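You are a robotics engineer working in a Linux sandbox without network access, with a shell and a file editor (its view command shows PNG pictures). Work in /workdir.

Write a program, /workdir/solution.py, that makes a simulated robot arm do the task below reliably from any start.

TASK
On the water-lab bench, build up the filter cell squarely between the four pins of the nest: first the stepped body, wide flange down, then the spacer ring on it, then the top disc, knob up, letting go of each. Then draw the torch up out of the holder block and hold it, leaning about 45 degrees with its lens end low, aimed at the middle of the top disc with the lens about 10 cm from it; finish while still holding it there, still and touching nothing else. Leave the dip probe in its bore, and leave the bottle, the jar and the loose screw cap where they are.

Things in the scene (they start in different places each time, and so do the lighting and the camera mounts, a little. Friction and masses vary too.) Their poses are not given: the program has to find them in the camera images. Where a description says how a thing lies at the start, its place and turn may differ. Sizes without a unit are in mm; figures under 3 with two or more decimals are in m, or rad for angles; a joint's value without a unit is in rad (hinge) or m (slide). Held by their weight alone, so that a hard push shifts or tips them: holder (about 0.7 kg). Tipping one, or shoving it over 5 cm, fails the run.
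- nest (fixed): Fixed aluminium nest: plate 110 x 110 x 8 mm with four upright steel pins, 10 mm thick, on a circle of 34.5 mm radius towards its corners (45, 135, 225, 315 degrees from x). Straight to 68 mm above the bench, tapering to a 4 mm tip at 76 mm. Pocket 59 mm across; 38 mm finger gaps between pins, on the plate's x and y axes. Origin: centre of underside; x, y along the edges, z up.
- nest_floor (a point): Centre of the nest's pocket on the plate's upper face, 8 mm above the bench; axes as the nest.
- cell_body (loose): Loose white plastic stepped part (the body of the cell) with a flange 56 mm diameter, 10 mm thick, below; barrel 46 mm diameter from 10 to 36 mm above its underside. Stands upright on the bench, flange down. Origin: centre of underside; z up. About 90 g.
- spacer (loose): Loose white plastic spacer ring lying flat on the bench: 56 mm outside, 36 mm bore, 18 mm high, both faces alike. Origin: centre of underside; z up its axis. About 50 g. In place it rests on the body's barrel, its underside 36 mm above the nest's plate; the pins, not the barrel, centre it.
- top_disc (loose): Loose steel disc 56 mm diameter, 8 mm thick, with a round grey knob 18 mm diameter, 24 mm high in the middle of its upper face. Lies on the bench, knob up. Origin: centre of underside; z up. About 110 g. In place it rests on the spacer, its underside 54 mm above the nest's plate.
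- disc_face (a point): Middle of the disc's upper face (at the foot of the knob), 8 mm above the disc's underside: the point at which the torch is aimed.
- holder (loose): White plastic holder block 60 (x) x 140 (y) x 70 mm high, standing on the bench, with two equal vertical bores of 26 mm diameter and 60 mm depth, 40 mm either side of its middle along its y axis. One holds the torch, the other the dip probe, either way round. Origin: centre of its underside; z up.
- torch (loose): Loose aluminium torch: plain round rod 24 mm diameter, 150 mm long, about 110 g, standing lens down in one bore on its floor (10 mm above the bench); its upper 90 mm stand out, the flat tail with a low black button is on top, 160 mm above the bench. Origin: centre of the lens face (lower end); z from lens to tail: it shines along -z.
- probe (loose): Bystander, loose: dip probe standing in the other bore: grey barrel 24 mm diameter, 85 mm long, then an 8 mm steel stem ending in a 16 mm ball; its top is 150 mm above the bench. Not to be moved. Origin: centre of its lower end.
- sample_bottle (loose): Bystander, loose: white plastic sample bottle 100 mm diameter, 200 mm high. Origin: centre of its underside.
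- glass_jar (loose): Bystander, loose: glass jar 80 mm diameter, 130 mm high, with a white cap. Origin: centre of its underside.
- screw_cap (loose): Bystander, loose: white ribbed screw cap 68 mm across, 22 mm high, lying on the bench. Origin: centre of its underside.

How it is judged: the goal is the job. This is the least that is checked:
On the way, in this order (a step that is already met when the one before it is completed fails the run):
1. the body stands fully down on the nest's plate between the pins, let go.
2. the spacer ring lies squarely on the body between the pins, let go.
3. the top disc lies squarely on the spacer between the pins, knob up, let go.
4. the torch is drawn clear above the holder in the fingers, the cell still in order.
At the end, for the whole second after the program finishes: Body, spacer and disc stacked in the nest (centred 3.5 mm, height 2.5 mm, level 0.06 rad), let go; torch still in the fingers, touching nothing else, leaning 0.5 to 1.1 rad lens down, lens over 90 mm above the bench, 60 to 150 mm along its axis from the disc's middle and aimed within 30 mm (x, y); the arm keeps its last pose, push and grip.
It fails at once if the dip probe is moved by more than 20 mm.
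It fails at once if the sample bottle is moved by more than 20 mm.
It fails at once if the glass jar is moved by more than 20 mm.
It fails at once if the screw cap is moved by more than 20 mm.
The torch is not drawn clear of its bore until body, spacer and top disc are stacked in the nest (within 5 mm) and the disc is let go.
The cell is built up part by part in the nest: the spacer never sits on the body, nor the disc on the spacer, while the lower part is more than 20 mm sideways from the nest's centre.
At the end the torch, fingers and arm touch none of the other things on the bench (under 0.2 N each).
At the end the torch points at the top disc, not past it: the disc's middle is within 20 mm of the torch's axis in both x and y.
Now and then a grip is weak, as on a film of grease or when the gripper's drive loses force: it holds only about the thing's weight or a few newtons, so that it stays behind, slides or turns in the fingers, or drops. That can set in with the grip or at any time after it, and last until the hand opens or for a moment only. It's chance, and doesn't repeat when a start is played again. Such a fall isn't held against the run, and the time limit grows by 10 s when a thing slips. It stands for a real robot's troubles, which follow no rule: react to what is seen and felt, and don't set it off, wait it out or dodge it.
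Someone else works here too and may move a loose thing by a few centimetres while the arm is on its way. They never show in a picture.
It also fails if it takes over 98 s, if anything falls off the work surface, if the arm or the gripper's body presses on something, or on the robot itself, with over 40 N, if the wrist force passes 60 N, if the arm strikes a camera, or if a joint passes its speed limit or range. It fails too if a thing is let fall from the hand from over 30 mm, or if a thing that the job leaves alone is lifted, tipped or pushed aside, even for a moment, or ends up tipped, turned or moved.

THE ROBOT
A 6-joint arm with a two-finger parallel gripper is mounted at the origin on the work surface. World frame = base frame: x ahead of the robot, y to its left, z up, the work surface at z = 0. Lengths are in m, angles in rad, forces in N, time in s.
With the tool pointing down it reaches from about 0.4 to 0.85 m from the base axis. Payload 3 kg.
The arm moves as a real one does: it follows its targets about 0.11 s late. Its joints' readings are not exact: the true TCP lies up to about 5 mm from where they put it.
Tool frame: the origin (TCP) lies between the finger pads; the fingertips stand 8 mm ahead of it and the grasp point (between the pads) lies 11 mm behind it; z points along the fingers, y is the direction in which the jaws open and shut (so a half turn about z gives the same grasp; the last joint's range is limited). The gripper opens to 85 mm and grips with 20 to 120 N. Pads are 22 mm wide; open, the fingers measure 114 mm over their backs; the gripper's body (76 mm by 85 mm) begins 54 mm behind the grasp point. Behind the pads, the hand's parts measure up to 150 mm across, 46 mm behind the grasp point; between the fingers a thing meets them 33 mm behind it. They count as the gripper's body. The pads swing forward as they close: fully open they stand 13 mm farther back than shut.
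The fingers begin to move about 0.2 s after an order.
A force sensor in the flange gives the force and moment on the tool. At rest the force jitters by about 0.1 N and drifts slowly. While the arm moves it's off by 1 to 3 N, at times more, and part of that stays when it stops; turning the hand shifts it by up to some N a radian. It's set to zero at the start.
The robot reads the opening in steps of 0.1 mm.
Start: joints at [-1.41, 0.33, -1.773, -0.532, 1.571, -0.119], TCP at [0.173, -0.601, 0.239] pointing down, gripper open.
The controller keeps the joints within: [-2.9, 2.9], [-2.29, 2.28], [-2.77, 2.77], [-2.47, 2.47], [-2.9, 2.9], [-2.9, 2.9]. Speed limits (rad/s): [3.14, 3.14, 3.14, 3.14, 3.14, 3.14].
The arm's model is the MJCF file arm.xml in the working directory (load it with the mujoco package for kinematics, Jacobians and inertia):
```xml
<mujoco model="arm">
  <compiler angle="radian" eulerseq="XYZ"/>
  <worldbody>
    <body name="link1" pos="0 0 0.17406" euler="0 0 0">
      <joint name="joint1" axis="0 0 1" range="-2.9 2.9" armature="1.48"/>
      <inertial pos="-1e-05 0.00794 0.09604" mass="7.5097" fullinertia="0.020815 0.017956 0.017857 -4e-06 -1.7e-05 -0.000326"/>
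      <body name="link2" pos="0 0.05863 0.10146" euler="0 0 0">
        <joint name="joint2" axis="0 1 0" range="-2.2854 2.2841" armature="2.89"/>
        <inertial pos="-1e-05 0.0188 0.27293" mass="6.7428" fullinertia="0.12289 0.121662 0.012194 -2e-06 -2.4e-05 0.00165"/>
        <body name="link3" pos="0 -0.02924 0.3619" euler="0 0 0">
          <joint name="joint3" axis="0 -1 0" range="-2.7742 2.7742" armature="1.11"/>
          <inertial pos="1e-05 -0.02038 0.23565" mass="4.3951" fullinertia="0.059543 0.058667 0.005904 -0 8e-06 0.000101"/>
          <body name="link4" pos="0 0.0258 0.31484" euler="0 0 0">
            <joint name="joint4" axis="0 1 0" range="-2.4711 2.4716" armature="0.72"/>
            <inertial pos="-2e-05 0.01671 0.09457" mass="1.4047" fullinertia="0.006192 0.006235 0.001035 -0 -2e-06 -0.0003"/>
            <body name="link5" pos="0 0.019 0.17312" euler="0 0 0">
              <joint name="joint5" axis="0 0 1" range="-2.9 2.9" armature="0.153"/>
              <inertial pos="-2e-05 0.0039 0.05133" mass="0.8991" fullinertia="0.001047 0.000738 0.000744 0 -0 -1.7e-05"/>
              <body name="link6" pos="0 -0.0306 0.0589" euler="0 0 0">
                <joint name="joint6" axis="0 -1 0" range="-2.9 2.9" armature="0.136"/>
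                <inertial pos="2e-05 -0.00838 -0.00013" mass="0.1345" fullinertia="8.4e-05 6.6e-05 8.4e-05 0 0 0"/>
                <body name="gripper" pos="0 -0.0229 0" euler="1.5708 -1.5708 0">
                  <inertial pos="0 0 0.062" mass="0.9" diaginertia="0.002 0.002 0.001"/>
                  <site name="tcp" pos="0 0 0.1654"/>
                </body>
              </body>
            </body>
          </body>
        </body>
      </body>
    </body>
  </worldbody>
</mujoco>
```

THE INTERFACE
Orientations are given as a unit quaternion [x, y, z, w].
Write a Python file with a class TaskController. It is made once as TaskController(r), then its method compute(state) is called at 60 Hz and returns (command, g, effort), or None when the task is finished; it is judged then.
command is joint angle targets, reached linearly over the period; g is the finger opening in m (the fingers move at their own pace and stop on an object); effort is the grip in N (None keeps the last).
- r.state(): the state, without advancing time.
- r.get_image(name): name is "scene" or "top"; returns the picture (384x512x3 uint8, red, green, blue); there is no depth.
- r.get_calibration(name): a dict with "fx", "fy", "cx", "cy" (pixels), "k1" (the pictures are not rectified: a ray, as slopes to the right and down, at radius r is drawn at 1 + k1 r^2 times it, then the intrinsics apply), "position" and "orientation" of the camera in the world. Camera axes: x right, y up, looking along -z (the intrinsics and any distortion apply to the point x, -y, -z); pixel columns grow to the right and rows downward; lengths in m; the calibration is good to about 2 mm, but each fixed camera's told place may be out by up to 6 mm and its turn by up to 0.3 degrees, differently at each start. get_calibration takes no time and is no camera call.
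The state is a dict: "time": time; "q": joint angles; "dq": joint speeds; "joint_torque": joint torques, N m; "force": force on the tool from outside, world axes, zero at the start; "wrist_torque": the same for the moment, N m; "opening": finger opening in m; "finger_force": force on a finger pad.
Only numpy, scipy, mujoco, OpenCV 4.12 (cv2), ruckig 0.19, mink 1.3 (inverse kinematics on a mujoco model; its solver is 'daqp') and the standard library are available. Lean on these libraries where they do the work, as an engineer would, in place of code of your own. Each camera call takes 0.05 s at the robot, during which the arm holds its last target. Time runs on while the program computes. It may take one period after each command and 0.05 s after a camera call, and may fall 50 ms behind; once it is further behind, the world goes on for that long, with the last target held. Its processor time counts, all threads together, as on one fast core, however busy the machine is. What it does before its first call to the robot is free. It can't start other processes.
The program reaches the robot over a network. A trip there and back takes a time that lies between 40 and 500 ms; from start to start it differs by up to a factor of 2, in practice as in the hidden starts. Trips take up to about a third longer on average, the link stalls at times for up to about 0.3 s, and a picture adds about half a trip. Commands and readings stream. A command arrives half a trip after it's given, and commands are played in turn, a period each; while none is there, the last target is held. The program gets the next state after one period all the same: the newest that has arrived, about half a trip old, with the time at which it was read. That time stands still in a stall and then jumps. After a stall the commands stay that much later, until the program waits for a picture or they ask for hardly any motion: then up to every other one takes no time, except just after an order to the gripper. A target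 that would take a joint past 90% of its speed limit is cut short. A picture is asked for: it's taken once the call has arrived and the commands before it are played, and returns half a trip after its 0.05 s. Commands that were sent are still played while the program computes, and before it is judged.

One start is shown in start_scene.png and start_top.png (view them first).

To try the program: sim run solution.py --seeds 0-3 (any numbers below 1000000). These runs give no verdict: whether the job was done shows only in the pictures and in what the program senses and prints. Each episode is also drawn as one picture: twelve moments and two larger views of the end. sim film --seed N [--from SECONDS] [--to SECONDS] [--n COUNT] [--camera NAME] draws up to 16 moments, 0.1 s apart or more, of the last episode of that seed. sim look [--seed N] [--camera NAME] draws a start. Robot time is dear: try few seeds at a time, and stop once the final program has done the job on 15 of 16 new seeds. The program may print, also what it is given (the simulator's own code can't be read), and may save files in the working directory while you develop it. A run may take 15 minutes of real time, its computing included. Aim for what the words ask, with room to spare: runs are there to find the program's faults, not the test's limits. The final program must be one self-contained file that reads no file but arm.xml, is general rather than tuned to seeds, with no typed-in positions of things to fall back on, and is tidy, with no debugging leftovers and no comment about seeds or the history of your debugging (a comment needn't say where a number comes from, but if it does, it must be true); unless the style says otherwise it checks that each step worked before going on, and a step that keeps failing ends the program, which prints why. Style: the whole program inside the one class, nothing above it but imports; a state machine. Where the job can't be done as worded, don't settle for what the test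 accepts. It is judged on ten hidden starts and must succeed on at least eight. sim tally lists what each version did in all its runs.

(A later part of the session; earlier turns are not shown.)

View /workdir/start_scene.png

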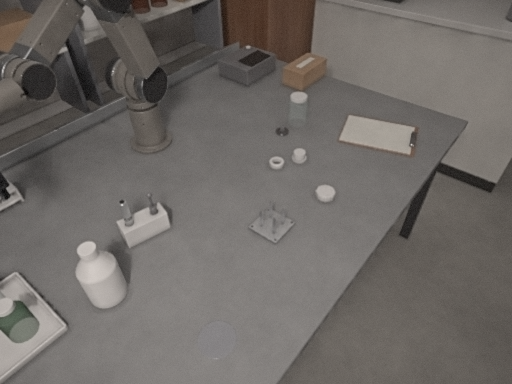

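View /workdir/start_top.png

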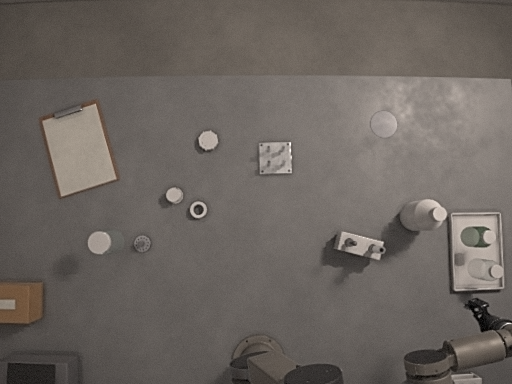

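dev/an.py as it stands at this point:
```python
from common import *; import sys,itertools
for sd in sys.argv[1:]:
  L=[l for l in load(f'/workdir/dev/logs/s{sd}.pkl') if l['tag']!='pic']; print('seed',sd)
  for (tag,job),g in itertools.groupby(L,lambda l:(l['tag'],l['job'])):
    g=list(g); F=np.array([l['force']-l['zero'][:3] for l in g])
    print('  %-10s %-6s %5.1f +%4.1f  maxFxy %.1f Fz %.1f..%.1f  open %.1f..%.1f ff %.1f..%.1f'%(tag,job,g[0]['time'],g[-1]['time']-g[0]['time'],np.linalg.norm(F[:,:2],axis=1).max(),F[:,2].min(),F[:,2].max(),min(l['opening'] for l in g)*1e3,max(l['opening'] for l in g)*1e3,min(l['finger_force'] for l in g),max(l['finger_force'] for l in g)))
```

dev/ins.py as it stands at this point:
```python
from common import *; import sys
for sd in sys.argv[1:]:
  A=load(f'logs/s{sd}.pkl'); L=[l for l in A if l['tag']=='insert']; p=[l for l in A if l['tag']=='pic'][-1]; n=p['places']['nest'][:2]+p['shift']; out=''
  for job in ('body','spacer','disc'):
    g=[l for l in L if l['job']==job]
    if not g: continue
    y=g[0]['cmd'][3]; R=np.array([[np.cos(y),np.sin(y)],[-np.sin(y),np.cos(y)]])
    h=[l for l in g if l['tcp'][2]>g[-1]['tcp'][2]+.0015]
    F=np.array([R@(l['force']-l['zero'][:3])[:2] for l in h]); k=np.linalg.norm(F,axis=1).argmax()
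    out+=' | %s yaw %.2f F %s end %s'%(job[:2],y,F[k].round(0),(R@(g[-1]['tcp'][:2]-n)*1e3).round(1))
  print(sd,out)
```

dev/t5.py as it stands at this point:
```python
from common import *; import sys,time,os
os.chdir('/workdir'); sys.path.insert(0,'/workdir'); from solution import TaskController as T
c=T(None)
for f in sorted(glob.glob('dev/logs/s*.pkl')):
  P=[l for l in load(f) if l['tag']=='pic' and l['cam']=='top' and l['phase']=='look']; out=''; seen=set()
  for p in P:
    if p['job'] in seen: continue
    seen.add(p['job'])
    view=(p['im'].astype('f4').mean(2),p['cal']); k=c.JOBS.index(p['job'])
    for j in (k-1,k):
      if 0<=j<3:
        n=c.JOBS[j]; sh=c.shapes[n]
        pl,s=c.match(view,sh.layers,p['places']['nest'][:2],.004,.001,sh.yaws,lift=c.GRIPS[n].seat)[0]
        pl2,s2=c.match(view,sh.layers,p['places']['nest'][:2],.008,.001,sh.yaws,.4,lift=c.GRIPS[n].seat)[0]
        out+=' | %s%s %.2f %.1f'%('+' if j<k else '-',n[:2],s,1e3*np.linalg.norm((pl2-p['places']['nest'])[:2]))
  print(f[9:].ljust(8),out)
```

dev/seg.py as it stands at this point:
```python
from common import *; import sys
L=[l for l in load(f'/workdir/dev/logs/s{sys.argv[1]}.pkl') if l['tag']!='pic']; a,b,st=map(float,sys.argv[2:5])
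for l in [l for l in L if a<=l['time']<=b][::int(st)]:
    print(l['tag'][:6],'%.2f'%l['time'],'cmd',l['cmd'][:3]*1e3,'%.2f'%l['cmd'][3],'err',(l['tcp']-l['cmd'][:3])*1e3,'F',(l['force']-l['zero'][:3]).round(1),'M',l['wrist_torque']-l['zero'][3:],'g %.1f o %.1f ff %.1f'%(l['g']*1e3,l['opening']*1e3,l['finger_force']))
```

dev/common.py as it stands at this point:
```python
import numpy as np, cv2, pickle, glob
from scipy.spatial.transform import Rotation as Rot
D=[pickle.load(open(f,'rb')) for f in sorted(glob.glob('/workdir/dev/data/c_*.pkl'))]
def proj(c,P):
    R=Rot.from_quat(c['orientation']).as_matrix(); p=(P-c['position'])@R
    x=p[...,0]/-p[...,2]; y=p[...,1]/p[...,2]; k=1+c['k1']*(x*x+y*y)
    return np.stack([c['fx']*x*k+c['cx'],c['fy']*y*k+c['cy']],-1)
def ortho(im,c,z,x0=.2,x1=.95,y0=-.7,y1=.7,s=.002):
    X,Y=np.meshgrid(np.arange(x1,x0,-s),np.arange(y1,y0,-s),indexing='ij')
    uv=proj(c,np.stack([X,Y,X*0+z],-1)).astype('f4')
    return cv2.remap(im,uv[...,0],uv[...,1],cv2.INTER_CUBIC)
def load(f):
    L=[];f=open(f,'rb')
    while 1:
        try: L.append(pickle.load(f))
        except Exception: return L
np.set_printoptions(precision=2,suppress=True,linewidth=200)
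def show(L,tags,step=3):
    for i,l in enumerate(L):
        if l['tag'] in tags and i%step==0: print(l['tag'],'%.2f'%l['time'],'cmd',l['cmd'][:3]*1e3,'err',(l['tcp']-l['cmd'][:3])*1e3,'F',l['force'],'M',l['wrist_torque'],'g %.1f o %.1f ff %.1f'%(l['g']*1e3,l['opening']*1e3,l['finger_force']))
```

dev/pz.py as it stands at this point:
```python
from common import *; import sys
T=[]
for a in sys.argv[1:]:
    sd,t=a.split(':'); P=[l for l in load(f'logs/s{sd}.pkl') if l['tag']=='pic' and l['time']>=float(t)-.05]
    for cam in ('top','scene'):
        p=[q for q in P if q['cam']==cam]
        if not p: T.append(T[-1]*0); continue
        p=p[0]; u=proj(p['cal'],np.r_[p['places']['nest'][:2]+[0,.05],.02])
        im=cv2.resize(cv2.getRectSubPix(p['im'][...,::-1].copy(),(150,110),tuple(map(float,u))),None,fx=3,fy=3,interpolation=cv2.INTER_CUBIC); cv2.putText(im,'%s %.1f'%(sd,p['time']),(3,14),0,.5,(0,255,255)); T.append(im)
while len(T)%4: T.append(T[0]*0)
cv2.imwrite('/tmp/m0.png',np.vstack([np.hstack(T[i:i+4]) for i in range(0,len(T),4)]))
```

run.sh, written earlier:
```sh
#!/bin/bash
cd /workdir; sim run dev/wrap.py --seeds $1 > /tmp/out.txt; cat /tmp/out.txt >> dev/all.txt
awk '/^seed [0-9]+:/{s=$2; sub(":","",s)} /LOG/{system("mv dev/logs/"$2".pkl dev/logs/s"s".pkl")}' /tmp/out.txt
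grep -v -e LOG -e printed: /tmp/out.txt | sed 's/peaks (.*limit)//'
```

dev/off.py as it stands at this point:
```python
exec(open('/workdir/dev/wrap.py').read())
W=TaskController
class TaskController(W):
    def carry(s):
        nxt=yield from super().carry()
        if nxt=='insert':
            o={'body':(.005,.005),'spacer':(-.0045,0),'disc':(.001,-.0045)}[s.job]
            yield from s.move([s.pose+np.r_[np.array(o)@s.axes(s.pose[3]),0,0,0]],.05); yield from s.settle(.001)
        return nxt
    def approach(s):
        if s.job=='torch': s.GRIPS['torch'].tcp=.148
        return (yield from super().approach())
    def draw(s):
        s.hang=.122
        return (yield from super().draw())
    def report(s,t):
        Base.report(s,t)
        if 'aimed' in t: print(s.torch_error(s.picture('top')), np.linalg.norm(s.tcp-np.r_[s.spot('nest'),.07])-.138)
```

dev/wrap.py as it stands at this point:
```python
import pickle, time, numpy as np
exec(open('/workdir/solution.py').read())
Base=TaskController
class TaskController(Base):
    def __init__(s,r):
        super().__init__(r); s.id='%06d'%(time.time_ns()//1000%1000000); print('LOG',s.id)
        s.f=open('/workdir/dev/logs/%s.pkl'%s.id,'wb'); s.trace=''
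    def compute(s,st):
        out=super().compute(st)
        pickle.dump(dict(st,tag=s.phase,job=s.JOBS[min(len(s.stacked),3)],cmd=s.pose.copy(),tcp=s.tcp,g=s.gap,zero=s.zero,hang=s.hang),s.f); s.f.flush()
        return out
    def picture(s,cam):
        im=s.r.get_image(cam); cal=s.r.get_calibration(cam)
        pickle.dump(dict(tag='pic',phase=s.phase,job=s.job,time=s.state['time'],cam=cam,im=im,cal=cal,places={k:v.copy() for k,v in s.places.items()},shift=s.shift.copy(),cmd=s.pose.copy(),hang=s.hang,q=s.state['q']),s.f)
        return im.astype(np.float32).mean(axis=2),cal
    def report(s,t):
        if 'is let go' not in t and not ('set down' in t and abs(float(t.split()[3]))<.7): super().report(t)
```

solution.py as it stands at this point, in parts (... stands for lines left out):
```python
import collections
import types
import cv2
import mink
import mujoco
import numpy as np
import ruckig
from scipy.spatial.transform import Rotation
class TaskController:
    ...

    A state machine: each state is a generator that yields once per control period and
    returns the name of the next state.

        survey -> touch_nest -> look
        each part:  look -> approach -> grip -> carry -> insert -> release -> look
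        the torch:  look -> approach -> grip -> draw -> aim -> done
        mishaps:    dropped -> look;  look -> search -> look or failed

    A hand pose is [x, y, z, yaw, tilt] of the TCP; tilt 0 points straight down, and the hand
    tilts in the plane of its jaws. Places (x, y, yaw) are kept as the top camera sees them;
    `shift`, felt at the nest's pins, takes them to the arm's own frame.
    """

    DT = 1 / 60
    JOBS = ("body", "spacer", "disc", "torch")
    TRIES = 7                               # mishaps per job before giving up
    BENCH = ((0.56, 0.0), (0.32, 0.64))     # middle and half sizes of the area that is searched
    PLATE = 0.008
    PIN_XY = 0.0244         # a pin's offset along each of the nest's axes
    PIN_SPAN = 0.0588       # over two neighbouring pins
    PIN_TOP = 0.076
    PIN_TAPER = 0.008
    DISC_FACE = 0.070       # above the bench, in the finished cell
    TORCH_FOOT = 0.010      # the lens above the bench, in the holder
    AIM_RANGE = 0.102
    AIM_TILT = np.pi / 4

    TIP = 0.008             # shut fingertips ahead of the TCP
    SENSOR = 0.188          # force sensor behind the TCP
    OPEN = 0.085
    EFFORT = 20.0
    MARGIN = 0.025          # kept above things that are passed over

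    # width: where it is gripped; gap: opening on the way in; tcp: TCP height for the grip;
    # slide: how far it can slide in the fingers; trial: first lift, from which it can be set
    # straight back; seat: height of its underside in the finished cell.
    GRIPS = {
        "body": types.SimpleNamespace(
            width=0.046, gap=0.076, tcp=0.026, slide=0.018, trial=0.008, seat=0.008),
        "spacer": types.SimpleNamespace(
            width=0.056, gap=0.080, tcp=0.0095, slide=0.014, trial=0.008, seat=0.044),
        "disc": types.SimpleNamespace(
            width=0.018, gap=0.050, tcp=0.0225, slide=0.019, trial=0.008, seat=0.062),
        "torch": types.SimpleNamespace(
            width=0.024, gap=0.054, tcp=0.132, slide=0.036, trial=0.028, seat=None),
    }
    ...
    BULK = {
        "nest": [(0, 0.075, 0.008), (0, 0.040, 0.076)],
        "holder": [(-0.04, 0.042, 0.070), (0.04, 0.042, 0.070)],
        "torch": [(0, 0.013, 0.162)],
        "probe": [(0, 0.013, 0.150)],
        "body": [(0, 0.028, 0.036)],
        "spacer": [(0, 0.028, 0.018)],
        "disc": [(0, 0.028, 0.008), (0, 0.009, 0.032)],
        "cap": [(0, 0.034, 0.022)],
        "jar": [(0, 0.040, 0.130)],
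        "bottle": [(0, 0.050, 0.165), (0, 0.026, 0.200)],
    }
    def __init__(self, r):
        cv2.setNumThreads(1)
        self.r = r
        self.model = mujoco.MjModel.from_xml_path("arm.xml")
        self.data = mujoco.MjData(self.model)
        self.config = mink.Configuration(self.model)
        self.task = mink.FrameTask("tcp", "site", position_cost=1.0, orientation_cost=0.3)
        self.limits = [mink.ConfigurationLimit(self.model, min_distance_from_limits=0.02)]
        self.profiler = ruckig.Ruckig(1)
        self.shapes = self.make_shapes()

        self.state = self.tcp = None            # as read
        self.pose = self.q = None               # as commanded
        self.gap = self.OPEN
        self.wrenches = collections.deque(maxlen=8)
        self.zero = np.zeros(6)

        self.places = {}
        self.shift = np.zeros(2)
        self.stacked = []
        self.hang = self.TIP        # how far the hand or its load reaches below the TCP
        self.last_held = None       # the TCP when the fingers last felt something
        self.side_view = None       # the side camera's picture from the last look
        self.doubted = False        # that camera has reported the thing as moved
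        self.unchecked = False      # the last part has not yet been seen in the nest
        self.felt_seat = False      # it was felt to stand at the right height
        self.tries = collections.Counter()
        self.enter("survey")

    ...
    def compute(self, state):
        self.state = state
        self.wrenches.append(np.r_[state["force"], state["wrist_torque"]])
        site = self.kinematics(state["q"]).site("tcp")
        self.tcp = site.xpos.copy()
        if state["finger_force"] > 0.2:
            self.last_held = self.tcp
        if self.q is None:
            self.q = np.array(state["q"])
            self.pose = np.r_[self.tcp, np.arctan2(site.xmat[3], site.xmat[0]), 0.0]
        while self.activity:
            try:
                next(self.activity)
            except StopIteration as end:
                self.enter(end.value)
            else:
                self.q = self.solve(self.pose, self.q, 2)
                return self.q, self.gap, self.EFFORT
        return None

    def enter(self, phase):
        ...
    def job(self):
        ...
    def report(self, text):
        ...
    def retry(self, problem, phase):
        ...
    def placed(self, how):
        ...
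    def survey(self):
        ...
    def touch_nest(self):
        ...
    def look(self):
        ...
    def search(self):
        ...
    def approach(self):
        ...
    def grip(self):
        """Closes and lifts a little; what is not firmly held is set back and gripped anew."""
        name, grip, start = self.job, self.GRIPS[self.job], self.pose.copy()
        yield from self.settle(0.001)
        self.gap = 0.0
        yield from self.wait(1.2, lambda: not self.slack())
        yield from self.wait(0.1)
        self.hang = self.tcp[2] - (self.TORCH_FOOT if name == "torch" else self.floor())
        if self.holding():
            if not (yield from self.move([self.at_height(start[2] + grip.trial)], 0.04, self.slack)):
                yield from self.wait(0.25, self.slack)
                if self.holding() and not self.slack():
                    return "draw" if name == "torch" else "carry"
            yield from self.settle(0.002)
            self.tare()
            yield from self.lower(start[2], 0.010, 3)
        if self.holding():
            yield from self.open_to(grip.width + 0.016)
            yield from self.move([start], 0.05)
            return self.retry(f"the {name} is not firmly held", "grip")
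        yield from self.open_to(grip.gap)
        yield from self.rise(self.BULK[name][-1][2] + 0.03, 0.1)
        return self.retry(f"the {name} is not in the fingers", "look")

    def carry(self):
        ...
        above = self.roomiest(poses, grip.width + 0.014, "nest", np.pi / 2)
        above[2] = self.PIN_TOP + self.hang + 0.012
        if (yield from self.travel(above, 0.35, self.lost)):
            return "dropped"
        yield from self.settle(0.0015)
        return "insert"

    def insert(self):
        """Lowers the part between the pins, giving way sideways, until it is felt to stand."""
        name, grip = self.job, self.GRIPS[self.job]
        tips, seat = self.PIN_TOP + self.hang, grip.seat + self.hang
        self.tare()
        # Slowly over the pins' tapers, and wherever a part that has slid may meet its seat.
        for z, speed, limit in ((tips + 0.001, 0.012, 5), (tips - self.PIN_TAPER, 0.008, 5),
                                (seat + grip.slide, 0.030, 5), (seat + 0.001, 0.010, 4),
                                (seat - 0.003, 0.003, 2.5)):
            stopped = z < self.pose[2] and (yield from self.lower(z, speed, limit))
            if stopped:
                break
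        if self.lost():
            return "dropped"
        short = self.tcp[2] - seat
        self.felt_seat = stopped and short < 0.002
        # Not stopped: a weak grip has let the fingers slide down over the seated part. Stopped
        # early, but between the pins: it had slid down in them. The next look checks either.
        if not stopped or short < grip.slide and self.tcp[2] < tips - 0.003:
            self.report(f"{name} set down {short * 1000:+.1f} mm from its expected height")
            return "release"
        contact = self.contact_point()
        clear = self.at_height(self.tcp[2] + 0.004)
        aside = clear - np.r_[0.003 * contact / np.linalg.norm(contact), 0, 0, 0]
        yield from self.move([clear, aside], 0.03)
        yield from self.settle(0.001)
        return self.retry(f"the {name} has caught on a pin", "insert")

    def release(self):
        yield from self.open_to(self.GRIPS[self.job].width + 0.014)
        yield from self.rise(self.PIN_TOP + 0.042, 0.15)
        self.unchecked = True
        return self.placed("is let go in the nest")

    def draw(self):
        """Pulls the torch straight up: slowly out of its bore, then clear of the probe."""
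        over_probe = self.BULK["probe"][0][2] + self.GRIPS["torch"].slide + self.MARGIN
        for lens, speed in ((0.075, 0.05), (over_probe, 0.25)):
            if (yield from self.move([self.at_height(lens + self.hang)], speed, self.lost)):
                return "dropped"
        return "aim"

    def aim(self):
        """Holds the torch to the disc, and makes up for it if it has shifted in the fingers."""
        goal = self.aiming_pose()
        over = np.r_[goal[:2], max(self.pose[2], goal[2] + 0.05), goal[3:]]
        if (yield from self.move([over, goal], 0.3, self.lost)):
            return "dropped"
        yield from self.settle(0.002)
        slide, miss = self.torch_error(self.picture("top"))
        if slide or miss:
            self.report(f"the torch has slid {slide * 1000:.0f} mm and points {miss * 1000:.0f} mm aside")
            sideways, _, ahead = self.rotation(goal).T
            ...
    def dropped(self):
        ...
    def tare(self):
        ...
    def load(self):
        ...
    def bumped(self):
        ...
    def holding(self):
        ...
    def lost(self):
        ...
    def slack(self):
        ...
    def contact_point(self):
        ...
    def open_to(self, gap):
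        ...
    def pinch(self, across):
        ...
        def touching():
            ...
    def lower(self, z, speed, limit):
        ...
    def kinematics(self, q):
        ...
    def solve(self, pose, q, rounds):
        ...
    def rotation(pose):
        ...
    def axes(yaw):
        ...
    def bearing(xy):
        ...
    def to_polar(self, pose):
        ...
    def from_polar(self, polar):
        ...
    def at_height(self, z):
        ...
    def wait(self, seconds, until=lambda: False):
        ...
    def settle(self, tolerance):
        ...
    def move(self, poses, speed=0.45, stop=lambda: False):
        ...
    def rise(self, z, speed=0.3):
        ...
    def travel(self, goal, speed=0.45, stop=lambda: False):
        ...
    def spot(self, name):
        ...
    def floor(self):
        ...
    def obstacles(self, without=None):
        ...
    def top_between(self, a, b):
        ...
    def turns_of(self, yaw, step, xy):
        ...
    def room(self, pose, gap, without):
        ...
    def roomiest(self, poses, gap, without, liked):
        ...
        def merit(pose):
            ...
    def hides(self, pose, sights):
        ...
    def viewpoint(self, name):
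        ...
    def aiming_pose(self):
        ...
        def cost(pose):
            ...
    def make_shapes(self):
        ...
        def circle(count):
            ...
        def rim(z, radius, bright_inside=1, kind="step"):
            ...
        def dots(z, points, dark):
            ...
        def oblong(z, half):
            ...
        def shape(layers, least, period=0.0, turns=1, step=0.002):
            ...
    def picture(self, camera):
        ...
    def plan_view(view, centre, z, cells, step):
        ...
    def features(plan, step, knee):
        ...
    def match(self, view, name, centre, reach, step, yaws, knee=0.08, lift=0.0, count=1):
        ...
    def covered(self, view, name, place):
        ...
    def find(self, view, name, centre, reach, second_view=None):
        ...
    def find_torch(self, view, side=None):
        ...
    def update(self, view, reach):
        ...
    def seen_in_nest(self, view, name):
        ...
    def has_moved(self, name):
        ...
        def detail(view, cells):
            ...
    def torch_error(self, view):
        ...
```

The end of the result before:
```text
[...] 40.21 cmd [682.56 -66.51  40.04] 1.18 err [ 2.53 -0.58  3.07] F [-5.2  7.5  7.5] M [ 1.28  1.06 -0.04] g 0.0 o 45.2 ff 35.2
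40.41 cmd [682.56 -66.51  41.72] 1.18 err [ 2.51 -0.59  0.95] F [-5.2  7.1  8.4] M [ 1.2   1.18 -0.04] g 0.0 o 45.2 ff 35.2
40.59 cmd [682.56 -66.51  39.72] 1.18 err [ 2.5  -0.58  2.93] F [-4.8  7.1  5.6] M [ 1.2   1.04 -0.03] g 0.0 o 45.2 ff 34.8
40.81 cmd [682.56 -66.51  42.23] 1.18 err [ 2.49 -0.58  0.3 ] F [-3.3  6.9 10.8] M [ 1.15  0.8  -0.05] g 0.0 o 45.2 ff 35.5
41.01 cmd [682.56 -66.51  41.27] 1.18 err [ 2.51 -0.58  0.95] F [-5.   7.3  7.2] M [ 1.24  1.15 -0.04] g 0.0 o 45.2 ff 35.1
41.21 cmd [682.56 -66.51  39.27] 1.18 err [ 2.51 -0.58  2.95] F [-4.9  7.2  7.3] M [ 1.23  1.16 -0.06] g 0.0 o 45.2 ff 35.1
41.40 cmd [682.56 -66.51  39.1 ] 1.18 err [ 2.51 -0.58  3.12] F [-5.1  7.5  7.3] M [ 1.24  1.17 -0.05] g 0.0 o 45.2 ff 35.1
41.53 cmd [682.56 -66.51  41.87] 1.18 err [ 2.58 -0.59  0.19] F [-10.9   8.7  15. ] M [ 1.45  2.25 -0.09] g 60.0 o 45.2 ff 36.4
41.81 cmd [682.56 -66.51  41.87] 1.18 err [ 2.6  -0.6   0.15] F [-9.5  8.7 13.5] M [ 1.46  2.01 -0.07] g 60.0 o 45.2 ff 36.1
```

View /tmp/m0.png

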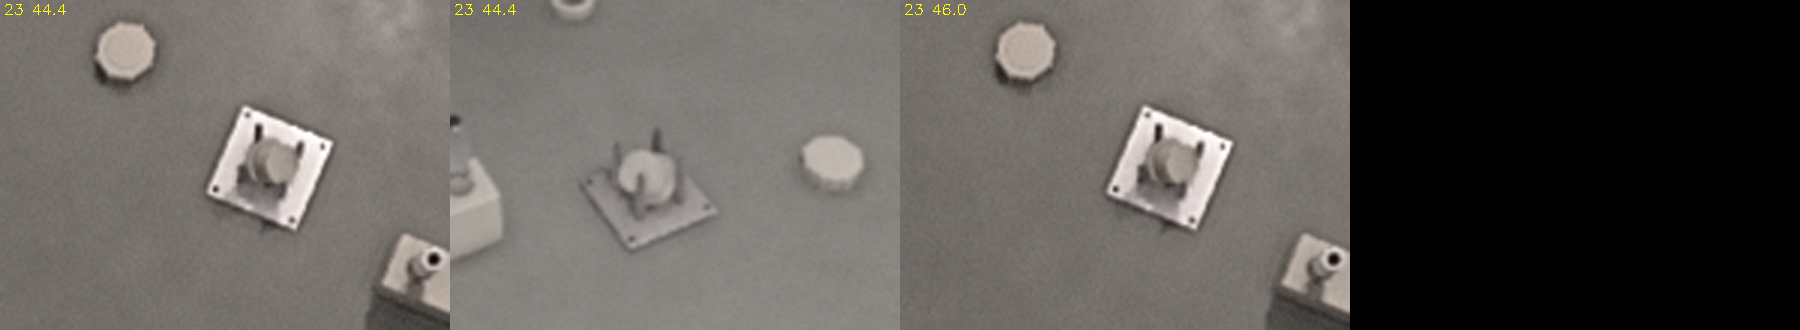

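```bash
cd /workdir; python - <<'E'
s=open('solution.py').read()
def sub(a,b,new):
    global s
    i=s.index(a); j=s.index(b,i); s=s[:i]+new+s[j:]
def rep(a,b):
    global s
    assert a in s,a
    s=s.replace(a,b)
sub("    def insert(self):","    def release(self):",'''    def insert(self):
        """Lowers the part between the pins, giving way sideways, until it is felt to stand."""
        name, grip = self.job, self.GRIPS[self.job]
        tips, seat = self.PIN_TOP + self.hang, grip.seat + self.hang
        # Slowly over the pins' tapers, and wherever a part that has slid may meet its seat.
        stages = ((tips + 0.001, 0.012, 4), (tips - self.PIN_TAPER, 0.007, 4),
                  (seat + grip.slide, 0.030, 5), (seat + 0.001, 0.010, 4), (seat - 0.003, 0.003, 2.5))
        self.tare()
        for _ in range(3):
            for z, speed, limit in stages:
                stopped = z < self.pose[2] and (yield from self.lower(z, speed, limit))
                if stopped:
                    break
            if self.lost():
                return "dropped"
            short, depth = self.tcp[2] - seat, tips - self.tcp[2]
            self.felt_seat = stopped and short < 0.002
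            # Not stopped: a weak grip has let the fingers slide down over the seated part.
            # Stopped early between the pins: it had slid down in them. The next look checks.
            if not stopped or short < grip.slide + 0.004 and depth > 0.003:
                self.report(f"the {name} is set down {short * 1000:+.1f} mm from the expected height")
                return "release"
            if depth > self.PIN_TAPER + 0.002:
                break
            self.report(f"the {name} has caught on a pin")
            contact = self.contact_point()
            aside = self.tcp[:2] - 0.0035 * contact / np.linalg.norm(contact)
            # Far enough up for the arm's joints to break free of their friction.
            clear = self.at_height(self.tcp[2] + 0.025)
            yield from self.move([clear, np.r_[aside, tips + 0.012, clear[3:]]], 0.1)
            yield from self.settle(0.0015)
        return self.retry(f"the {name} does not go down to its seat", "put_back")

    def put_back(self):
        """Stands a part that sits badly in the fingers on the bench again, to grip it anew."""
        name, grip = self.job, self.GRIPS[self.job]
        yield from self.rise(self.PIN_TOP + self.hang + self.MARGIN, 0.05)
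        bench = self.floor() + self.hang
        above = np.r_[self.spot(name), bench + grip.slide + 0.012, self.grip_yaw, 0]
        if (yield from self.travel(above, 0.35, self.lost)):
            return "dropped"
        yield from self.settle(0.002)
        self.tare()
        yield from self.lower(bench - 0.003, 0.010, 4)
        yield from self.open_to(grip.gap)
        return "look"

''')
rep('''        self.hang = self.tcp[2] - (self.TORCH_FOOT if name == "torch" else self.floor())
''','''        self.hang = self.tcp[2] - (self.TORCH_FOOT if name == "torch" else self.floor())
        self.grip_yaw = start[3]
''')
rep('''        self.last_held = None       #''','''        self.grip_yaw = None        # the hand's yaw at the last grip
        self.last_held = None       #''')
rep("    EFFORT = 20.0\n","    LIGHT = 20.0            # finger force for feeling\n    EFFORT = 30.0           # and for gripping\n")
rep("return self.q, self.gap, self.EFFORT",'return self.q, self.gap, self.LIGHT if self.phase == "touch_nest" else self.EFFORT')
rep("        mishaps:    dropped -> look;  look -> search -> look or failed","        mishaps:    dropped -> look;  insert -> put_back -> look;  look -> search -> look")
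open('solution.py','w').write(s)
w=open('dev/wrap.py').read().replace("abs(float(t.split()[3]))","abs(float(t.split()[5]))"); open('dev/wrap.py','w').write(w)
E
dev/run.sh 23 dev/off.py; cd dev; python an.py 23 | grep -e insert -e release -e grip; python ins.py 23; python t5.py 2>&1 | tail -1
```

```text
seed 23: stopped at 98.01 s: out of time (98.01 s, 0.34 s of it while the program computed)
  : {'wrist_N': 41.9, 'joint_speed': 0.51}; upsets: ['cell_body was moved 27 mm at 8.8 s']
     15.0 s  the nest is felt [0.8 7.5] mm from where seen
     25.7 s  the body has caught on a pin
     28.3 s  the body has caught on a pin
     30.8 s  the body has caught on a pin
     31.9 s  the body does not go down to its seat; trying again
     48.4 s  the body has caught on a pin
     56.3 s  the body is set down +0.0 mm from the expected height
     57.5 s  the body is let go in the nest
     77.4 s  the spacer is set down +8.7 mm from the expected height
     78.4 s  the spacer is let go in the nest
     91.7 s  the disc is set down +0.2 mm from the expected height
     92.6 s  the disc is let go in the nest
seed 23 drawn, picture: /workdir/pics/film_86_23.png
1 run
  grip       body    19.4 + 1.6  maxFxy 5.5 Fz -1.1..20.1  open 44.9..76.0 ff 0.0..31.4
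  insert     body    24.0 + 8.0  maxFxy 3.7 Fz -1.6..11.4  open 44.9..44.9 ff 30.9..31.9
  grip       body    42.0 + 1.5  maxFxy 2.5 Fz -2.0..12.6  open 44.9..76.0 ff 0.0..31.6
  insert     body    46.6 + 9.7  maxFxy 7.0 Fz -1.3..10.4  open 44.9..44.9 ff 30.9..31.8
  release    body    56.3 + 1.2  maxFxy 2.1 Fz -1.1..8.3  open 44.9..60.1 ff 0.0..31.7
  grip       spacer  61.9 + 1.6  maxFxy 5.1 Fz -1.1..19.9  open 55.2..79.9 ff 0.0..31.8
  insert     spacer  66.7 +10.7  maxFxy 16.7 Fz -1.1..6.0  open 55.2..55.2 ff 31.8..32.3
  release    spacer  77.4 + 1.0  maxFxy 15.8 Fz -1.9..4.7  open 55.2..70.0 ff 0.0..32.3
  grip       disc    82.1 + 2.3  maxFxy 3.8 Fz -2.7..9.6  open 16.6..50.0 ff 0.0..30.9
  insert     disc    88.0 + 3.7  maxFxy 11.3 Fz -0.4..5.5  open 16.6..16.6 ff 29.9..30.4
  release    disc    91.7 + 0.9  maxFxy 2.9 Fz 0.1..7.8  open 16.6..31.9 ff 0.0..30.6
  grip       torch   96.3 + 1.7  maxFxy 2.1 Fz -3.1..3.9  open 22.9..54.0 ff 0.0..30.6
23  | bo yaw 1.18 F [-6. -3.] end [0.8 0.1] | sp yaw 1.18 F [ 13. -11.] end [-3.3  0.3] | di yaw 1.18 F [-4. 11.] end [-0.3 -2.4]
TypeError: unhashable type: 'list'
```

```bash
cd /workdir/dev; python seg.py 23 25.3 32 7 | cut -c8- | awk 'NR<60'; echo; python seg.py 23 66.7 77.5 16 | cut -c8-; python - <<'E'
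from common import *
A=load('logs/s23.pkl'); p=[l for l in A if l['tag']=='pic'][-1]; print(p['places']['nest'][:2]*1e3+p['shift']*1e3)
E
python pz.py 23:58 23:79
```

View /tmp/m0.png

```text
25.31 cmd [683.06 -57.49 102.59] 1.18 err [-0.03  0.02  2.  ] F [0.  0.5 0.1] M [ 0.01  0.01 -0.01] g 0.0 o 44.9 ff 30.9
25.43 cmd [683.06 -57.49 101.77] 1.18 err [-0.03  0.02  1.52] F [-0.5  0.7  0.5] M [ 0.01  0.01 -0.01] g 0.0 o 44.9 ff 30.9
25.54 cmd [683.06 -57.49 100.95] 1.18 err [-0.01  0.01  1.5 ] F [-0.3  0.8  0.7] M [ 0.    0.03 -0.01] g 0.0 o 44.9 ff 30.9
25.66 cmd [683.06 -57.49 101.77] 1.18 err [ 0.27 -0.05  0.3 ] F [-1.3 -0.   5.5] M [0.   0.31 0.02] g 0.0 o 44.9 ff 31.3
25.77 cmd [683.06 -57.49 102.32] 1.18 err [ 0.52 -0.11 -0.57] F [-2.8 -0.5  9.4] M [-0.03  0.58  0.06] g 0.0 o 44.9 ff 31.7
25.89 cmd [683.06 -57.49 110.65] 1.18 err [ 0.62 -0.12 -8.97] F [-0.8  0.1  9.3] M [0.06 0.21 0.01] g 0.0 o 44.9 ff 31.6
26.01 cmd [683.16 -57.44 121.72] 1.18 err [  0.51  -0.17 -20.01] F [-0.2  0.1  7.7] M [ 0.04  0.1  -0.  ] g 0.0 o 44.9 ff 31.6
26.12 cmd [684.91 -56.48 119.89] 1.18 err [ -3.64  -0.65 -14.48] F [-0.4  0.2 -1.2] M [-0.01 -0.01 -0.01] g 0.0 o 44.9 ff 30.9
26.23 cmd [686.37 -55.68 114.42] 1.18 err [-5.79 -1.31  0.6 ] F [-1.4  1.3  0.6] M [-0.    0.01 -0.02] g 0.0 o 44.9 ff 30.9
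26.36 cmd [686.4  -55.66 114.29] 1.18 err [-2.51 -0.46  4.59] F [0.1 0.3 1.3] M [ 0.   -0.02  0.  ] g 0.0 o 44.9 ff 30.9
26.45 cmd [686.4  -55.66 114.29] 1.18 err [-1.97  0.25  2.02] F [-0.6  0.5 -0.5] M [ 0.    0.01 -0.  ] g 0.0 o 44.9 ff 30.9
26.59 cmd [686.4  -55.66 113.89] 1.18 err [-0.74  0.2   1.4 ] F [-0.7  1.1  0.3] M [-0.01 -0.01 -0.03] g 0.0 o 44.9 ff 30.9
26.71 cmd [686.4  -55.66 112.49] 1.18 err [-0.42  0.14  2.3 ] F [-0.6  0.8  0.2] M [-0.  0.  0.] g 0.0 o 44.9 ff 30.9
26.82 cmd [686.4  -55.66 111.09] 1.18 err [-0.19  0.1   2.92] F [-0.4  0.9 -0.1] M [ 0.   -0.01 -0.02] g 0.0 o 44.9 ff 30.9
26.94 cmd [686.4  -55.66 109.69] 1.18 err [0.1  0.04 3.02] F [-0.5  1.4 -0.1] M [-0.01 -0.01 -0.04] g 0.0 o 44.9 ff 30.9
27.04 cmd [686.4  -55.66 108.29] 1.18 err [ 0.36 -0.01  3.4 ] F [-0.7  1.1 -0. ] M [-0.01 -0.01 -0.02] g 0.0 o 44.9 ff 30.9
27.18 cmd [686.4  -55.66 106.89] 1.18 err [ 0.71 -0.07  3.49] F [-0.5  0.9  0.6] M [-0.    0.01 -0.03] g 0.0 o 44.9 ff 30.9
27.28 cmd [686.4  -55.66 105.89] 1.18 err [ 0.99 -0.13  3.45] F [-0.2  0.9  0.1] M [-0.01  0.01 -0.01] g 0.0 o 44.9 ff 30.9
27.40 cmd [686.4  -55.66 104.69] 1.18 err [ 1.27 -0.18  3.54] F [-0.4  0.8  0.1] M [-0.01 -0.   -0.  ] g 0.0 o 44.9 ff 30.9
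27.52 cmd [686.4  -55.66 103.89] 1.18 err [ 1.48 -0.22  3.46] F [-0.3  0.7 -0. ] M [-0.    0.   -0.01] g 0.0 o 44.9 ff 30.9
27.64 cmd [686.4  -55.66 103.29] 1.18 err [ 1.72 -0.27  3.1 ] F [-0.6  0.6  0.4] M [0.01 0.01 0.  ] g 0.0 o 44.9 ff 30.9
27.76 cmd [686.4  -55.66 102.82] 1.18 err [ 0.86 -0.1   1.77] F [-0.5  0.7  0.4] M [ 0.    0.01 -0.02] g 0.0 o 44.9 ff 30.9
27.87 cmd [686.4  -55.66 102.  ] 1.18 err [ 0.48 -0.03  1.78] F [ 0.6  0.3 -0. ] M [-0.01  0.   -0.01] g 0.0 o 44.9 ff 30.9
27.99 cmd [686.4  -55.66 101.19] 1.18 err [0.28 0.01 1.81] F [ 0.1  0.3 -0.4] M [ 0.01  0.   -0.  ] g 0.0 o 44.9 ff 30.9
28.10 cmd [686.4  -55.66 100.37] 1.18 err [0.25 0.01 1.93] F [-0.9  0.5  2.5] M [-0.03  0.16  0.01] g 0.0 o 44.9 ff 31.1
28.23 cmd [686.4  -55.66 101.78] 1.18 err [ 0.53 -0.05  0.18] F [-1.8 -0.3  8. ] M [-0.04  0.55  0.04] g 0.0 o 44.9 ff 31.6
28.34 cmd [686.4  -55.66 103.65] 1.18 err [ 0.82 -0.11 -1.98] F [-2.2 -0.4 11.4] M [0.01 0.7  0.06] g 0.0 o 44.9 ff 31.9
28.46 cmd [686.4  -55.66 114.  ] 1.18 err [  0.84  -0.1  -12.31] F [-0.8  0.1 10. ] M [0.08 0.33 0.01] g 0.0 o 44.9 ff 31.8
28.57 cmd [686.83 -55.84 123.17] 1.18 err [ -0.03   0.17 -20.98] F [0.5 0.4 0.3] M [ 0.04 -0.08 -0.02] g 0.0 o 44.9 ff 31.0
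28.69 cmd [689.19 -56.83 117.54] 1.18 err [-5.33  1.72 -8.96] F [ 0.2 -0.  -0.7] M [-0.01 -0.01 -0.01] g 0.0 o 44.9 ff 30.9
28.80 cmd [690.16 -57.24 114.29] 1.18 err [-5.33  1.95  2.43] F [-0.4  0.8  0.8] M [-0.01 -0.02 -0.01] g 0.0 o 44.9 ff 30.9
28.92 cmd [690.16 -57.24 114.29] 1.18 err [-2.06  1.31  4.81] F [0.2 0.4 1.3] M [-0.02 -0.03 -0.03] g 0.0 o 44.9 ff 30.9
29.04 cmd [690.16 -57.24 114.29] 1.18 err [-1.5   1.21  1.26] F [-0.3  0.8 -0. ] M [-0.    0.01 -0.02] g 0.0 o 44.9 ff 30.9
29.15 cmd [690.16 -57.24 114.09] 1.18 err [-0.62  1.04  1.07] F [0.2 1.  0.1] M [ 0.   -0.01 -0.02] g 0.0 o 44.9 ff 30.9
29.27 cmd [690.16 -57.24 112.69] 1.18 err [-0.32  0.99  1.99] F [0.  1.  0.3] M [-0.    0.01 -0.03] g 0.0 o 44.9 ff 30.9
29.39 cmd [690.16 -57.24 111.29] 1.18 err [-0.09  0.94  2.73] F [-0.3  0.5  0.4] M [ 0.01  0.01 -0.02] g 0.0 o 44.9 ff 30.9
29.50 cmd [690.16 -57.24 109.89] 1.18 err [0.18 0.89 3.02] F [ 0.1  1.2 -0.2] M [-0.02  0.   -0.02] g 0.0 o 44.9 ff 30.9
29.61 cmd [690.16 -57.24 108.49] 1.18 err [0.45 0.84 3.37] F [0.1 0.6 0.3] M [-0.    0.01 -0.01] g 0.0 o 44.9 ff 30.9
29.73 cmd [690.16 -57.24 107.09] 1.18 err [0.77 0.78 3.58] F [ 0.3  0.8 -0.1] M [-0.   -0.01 -0.02] g 0.0 o 44.9 ff 30.9
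29.84 cmd [690.16 -57.24 106.09] 1.18 err [1.04 0.73 3.54] F [-0.   1.1 -0.4] M [-0.02  0.   -0.02] g 0.0 o 44.9 ff 30.9
29.97 cmd [690.16 -57.24 104.89] 1.18 err [1.35 0.67 3.54] F [-0.9  0.5  0.1] M [-0.    0.   -0.02] g 0.0 o 44.9 ff 30.9
30.09 cmd [690.16 -57.24 103.89] 1.18 err [1.59 0.62 3.53] F [-0.6  0.8 -0. ] M [0. 0. 0.] g 0.0 o 44.9 ff 30.9
30.19 cmd [690.16 -57.24 103.29] 1.18 err [1.78 0.59 3.38] F [-0.5  0.6  0.2] M [-0.01  0.   -0.  ] g 0.0 o 44.9 ff 30.9
30.32 cmd [690.16 -57.24 102.94] 1.18 err [0.89 0.76 1.65] F [-0.1  0.9 -0.2] M [ 0.    0.01 -0.02] g 0.0 o 44.9 ff 30.9
30.43 cmd [690.16 -57.24 102.12] 1.18 err [0.52 0.83 1.65] F [-0.4  0.8  0.3] M [-0.01  0.   -0.01] g 0.0 o 44.9 ff 30.9
30.53 cmd [690.16 -57.24 101.3 ] 1.18 err [0.38 0.83 1.96] F [-0.1  1.1 -0. ] M [ 0.03  0.01 -0.03] g 0.0 o 44.9 ff 30.9
30.68 cmd [690.16 -57.24 100.49] 1.18 err [ 0.2  -0.02  1.76] F [-0.8  0.8  2.1] M [ 0.03  0.07 -0.01] g 0.0 o 44.9 ff 31.1
30.79 cmd [690.16 -57.24 101.67] 1.18 err [ 0.45 -0.24  0.25] F [-1.9  0.4  6.9] M [-0.02  0.2  -0.01] g 0.0 o 44.9 ff 31.5
30.90 cmd [690.16 -57.24 102.76] 1.18 err [ 0.72 -0.36 -1.12] F [-3.6  0.2 11.1] M [-0.08  0.4  -0.02] g 0.0 o 44.9 ff 31.8
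31.02 cmd [690.16 -57.24 112.23] 1.18 err [  0.79  -0.38 -10.6 ] F [-0.1  0.4  9.8] M [-0.06 -0.23 -0.04] g 0.0 o 44.9 ff 31.7
31.14 cmd [689.99 -57.18 122.54] 1.18 err [  0.85  -0.4  -20.7 ] F [1.1 1.3 4.2] M [ 0.11 -0.33 -0.02] g 0.0 o 44.9 ff 31.2
31.24 cmd [688.39 -56.58 118.51] 1.18 err [ -0.18  -0.5  -12.64] F [ 0.   0.3 -1.1] M [ 0.01 -0.01 -0.01] g 0.0 o 44.9 ff 30.9
31.37 cmd [687.49 -56.24 114.31] 1.18 err [-0.22 -0.66  1.59] F [-0.1  0.8  0.5] M [-0.01 -0.02 -0.02] g 0.0 o 44.9 ff 30.9
31.48 cmd [687.48 -56.24 114.29] 1.18 err [ 0.16 -0.74  3.4 ] F [-0.8  0.9 -1.6] M [ 0.    0.03 -0.01] g 0.0 o 44.9 ff 30.9
31.60 cmd [687.48 -56.24 114.29] 1.18 err [ 2.07 -1.11  5.49] F [ 0.   0.7 -0.2] M [-0.01 -0.01 -0.03] g 0.0 o 44.9 ff 30.9
31.71 cmd [687.48 -56.24 114.29] 1.18 err [ 1.45 -0.98  4.28] F [-0.1  0.6 -0.7] M [-0.01 -0.01 -0.  ] g 0.0 o 44.9 ff 30.9
31.83 cmd [687.48 -56.24 114.29] 1.18 err [ 0.68 -0.84  2.23] F [ 0.1  0.5 -0. ] M [-0.    0.   -0.01] g 0.0 o 44.9 ff 30.9
31.95 cmd [687.48 -56.24 114.36] 1.18 err [ 0.33 -0.77  1.09] F [0.6 0.4 0. ] M [ 0.    0.01 -0.02] g 0.0 o 44.9 ff 30.9

66.71 cmd [684.08 -68.18  97.3 ] 1.18 err [ 0.68 -0.16  0.41] F [-0.3 -0.4  0.3] M [0.01 0.01 0.02] g 0.0 o 55.2 ff 31.8
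66.98 cmd [684.08 -68.18  94.1 ] 1.18 err [ 0.38 -0.1   3.35] F [-0.3 -0.1 -0.4] M [-0.   -0.01 -0.01] g 0.0 o 55.2 ff 31.8
67.25 cmd [684.08 -68.18  92.9 ] 1.18 err [ 0.73 -0.17  3.12] F [-0.1 -0.2 -0.7] M [-0. -0. -0.] g 0.0 o 55.2 ff 31.8
67.51 cmd [684.08 -68.18  89.7 ] 1.18 err [-0.08 -0.01  2.86] F [-0.2 -0.6  0.5] M [0.01 0.01 0.02] g 0.0 o 55.2 ff 31.8
67.78 cmd [684.08 -68.18  86.9 ] 1.18 err [-0.03 -0.02  2.43] F [ 0.3 -0.3  0.1] M [0.   0.01 0.01] g 0.0 o 55.2 ff 31.8
68.04 cmd [684.08 -68.18  85.03] 1.18 err [-0.02 -0.01  1.54] F [-0.2 -0.2 -0.3] M [ 0.01 -0.01  0.01] g 0.0 o 55.2 ff 31.8
68.32 cmd [684.08 -68.18  83.16] 1.18 err [-0.   -0.02  1.52] F [-0.   0.2 -0.4] M [-0.   -0.01 -0.  ] g 0.0 o 55.2 ff 31.8
68.58 cmd [684.08 -68.18  81.3 ] 1.18 err [ 0.   -0.02  1.52] F [ 0.6 -0.6 -0.2] M [ 0.   -0.02  0.01] g 0.0 o 55.2 ff 31.8
68.84 cmd [684.08 -68.18  79.43] 1.18 err [ 0.01 -0.02  1.65] F [-0.5 -0.4  0.4] M [ 0.03 -0.03  0.01] g 0.0 o 55.2 ff 31.8
69.12 cmd [684.08 -68.18  76.4 ] 1.18 err [0.22 0.31 2.98] F [1.2 0.9 1.8] M [ 0.24 -0.23 -0.  ] g 0.0 o 55.2 ff 31.9
69.38 cmd [684.62 -67.38  68.4 ] 1.18 err [-0.21 -0.11  6.94] F [4.3 6.8 3. ] M [ 1.35 -0.77 -0.04] g 0.0 o 55.2 ff 32.1
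69.65 cmd [685.37 -66.18  66.73] 1.18 err [-0.81 -1.04  1.39] F [7.  7.5 2.5] M [ 1.49 -1.32 -0.03] g 0.0 o 55.2 ff 32.1
69.91 cmd [685.91 -65.66  64.06] 1.18 err [-1.49 -1.46  1.6 ] F [12.6  7.2  3.3] M [ 1.4  -2.31 -0.11] g 0.0 o 55.2 ff 32.3
70.17 cmd [685.91 -65.66  63.73] 1.18 err [-1.6  -1.27 -0.82] F [14.2  7.8  3.6] M [ 1.57 -2.55 -0.11] g 0.0 o 55.2 ff 32.3
70.45 cmd [685.91 -65.66  63.73] 1.18 err [-1.59 -1.27 -1.18] F [13.7  8.2  4.3] M [ 1.59 -2.48 -0.12] g 0.0 o 55.2 ff 32.3
70.72 cmd [685.91 -65.66  63.73] 1.18 err [-1.59 -1.27 -1.17] F [13.3  7.9  3.9] M [ 1.6  -2.48 -0.12] g 0.0 o 55.2 ff 32.3
70.97 cmd [685.91 -65.66  63.73] 1.18 err [-1.59 -1.27 -1.17] F [13.4  8.2  4.3] M [ 1.59 -2.48 -0.12] g 0.0 o 55.2 ff 32.3
71.23 cmd [685.91 -65.66  63.73] 1.18 err [-1.59 -1.27 -1.17] F [13.7  7.9  4.3] M [ 1.6  -2.48 -0.12] g 0.0 o 55.2 ff 32.3
71.36 cmd [685.91 -65.66  63.73] 1.18 err [-1.59 -1.27 -1.18] F [13.6  8.   4. ] M [ 1.6  -2.47 -0.12] g 0.0 o 55.2 ff 32.3
71.78 cmd [685.91 -65.66  63.73] 1.18 err [-1.59 -1.27 -1.18] F [13.5  7.9  4.4] M [ 1.6  -2.48 -0.12] g 0.0 o 55.2 ff 32.3
72.05 cmd [685.91 -65.66  63.73] 1.18 err [-1.59 -1.27 -1.17] F [13.5  7.7  4.2] M [ 1.6  -2.48 -0.12] g 0.0 o 55.2 ff 32.3
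72.32 cmd [685.91 -65.66  63.73] 1.18 err [-1.59 -1.27 -1.17] F [13.7  7.7  4.2] M [ 1.6  -2.47 -0.12] g 0.0 o 55.2 ff 32.3
72.58 cmd [685.91 -65.66  63.73] 1.18 err [-1.59 -1.27 -1.17] F [13.5  7.7  4. ] M [ 1.6  -2.48 -0.11] g 0.0 o 55.2 ff 32.3
72.84 cmd [685.91 -65.66  63.73] 1.18 err [-1.6  -1.27 -1.18] F [13.6  7.8  4. ] M [ 1.6  -2.48 -0.11] g 0.0 o 55.2 ff 32.3
73.11 cmd [685.91 -65.66  63.73] 1.18 err [-1.59 -1.27 -1.17] F [13.7  7.6  4.5] M [ 1.59 -2.48 -0.11] g 0.0 o 55.2 ff 32.3
73.38 cmd [685.91 -65.66  63.73] 1.18 err [-1.59 -1.27 -1.17] F [13.6  7.5  4.2] M [ 1.61 -2.47 -0.12] g 0.0 o 55.2 ff 32.3
73.64 cmd [685.91 -65.66  63.73] 1.18 err [-1.59 -1.27 -1.17] F [13.6  7.8  4.4] M [ 1.6  -2.47 -0.11] g 0.0 o 55.2 ff 32.3
73.92 cmd [685.91 -65.66  63.73] 1.18 err [-1.59 -1.27 -1.18] F [13.5  7.5  4.4] M [ 1.59 -2.48 -0.11] g 0.0 o 55.2 ff 32.3
74.18 cmd [685.91 -65.66  63.73] 1.18 err [-1.59 -1.27 -1.17] F [13.4  7.7  4.3] M [ 1.6  -2.47 -0.1 ] g 0.0 o 55.2 ff 32.3
74.44 cmd [685.91 -65.66  63.73] 1.18 err [-1.59 -1.27 -1.17] F [13.4  7.9  4.1] M [ 1.59 -2.48 -0.1 ] g 0.0 o 55.2 ff 32.3
74.70 cmd [685.91 -65.66  63.73] 1.18 err [-1.59 -1.27 -1.17] F [13.5  7.5  4.3] M [ 1.59 -2.48 -0.11] g 0.0 o 55.2 ff 32.3
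74.98 cmd [685.91 -65.66  63.73] 1.18 err [-1.59 -1.27 -1.17] F [13.6  7.5  4.2] M [ 1.6  -2.47 -0.11] g 0.0 o 55.2 ff 32.3
75.24 cmd [685.91 -65.66  63.73] 1.18 err [-1.59 -1.27 -1.18] F [13.4  7.9  4.2] M [ 1.59 -2.48 -0.1 ] g 0.0 o 55.2 ff 32.3
75.51 cmd [685.91 -65.66  63.73] 1.18 err [-1.59 -1.27 -1.17] F [13.4  7.4  4.2] M [ 1.59 -2.47 -0.11] g 0.0 o 55.2 ff 32.3
75.78 cmd [685.91 -65.66  63.73] 1.18 err [-1.59 -1.27 -1.17] F [13.5  7.6  4. ] M [ 1.59 -2.47 -0.1 ] g 0.0 o 55.2 ff 32.3
76.05 cmd [685.91 -65.66  63.73] 1.18 err [-1.59 -1.27 -1.17] F [13.6  7.8  4.3] M [ 1.59 -2.48 -0.1 ] g 0.0 o 55.2 ff 32.3
76.31 cmd [685.91 -65.66  63.73] 1.18 err [-1.59 -1.27 -1.18] F [13.4  7.3  4.1] M [ 1.59 -2.47 -0.11] g 0.0 o 55.2 ff 32.3
76.58 cmd [685.91 -65.66  63.73] 1.18 err [-1.59 -1.27 -1.18] F [13.5  7.5  4.7] M [ 1.6  -2.48 -0.1 ] g 0.0 o 55.2 ff 32.3
76.77 cmd [685.91 -65.66  63.73] 1.18 err [-1.59 -1.27 -1.17] F [13.6  7.7  4.1] M [ 1.6  -2.48 -0.11] g 0.0 o 55.2 ff 32.3
77.10 cmd [685.91 -65.66  63.73] 1.18 err [-1.59 -1.27 -1.17] F [13.4  7.8  4.4] M [ 1.6  -2.47 -0.11] g 0.0 o 55.2 ff 32.3
77.38 cmd [685.91 -65.66  63.73] 1.18 err [-1.59 -1.27 -1.18] F [13.2  8.   4.3] M [ 1.6  -2.48 -0.11] g 0.0 o 55.2 ff 32.3
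[685.79 -64.01]
```

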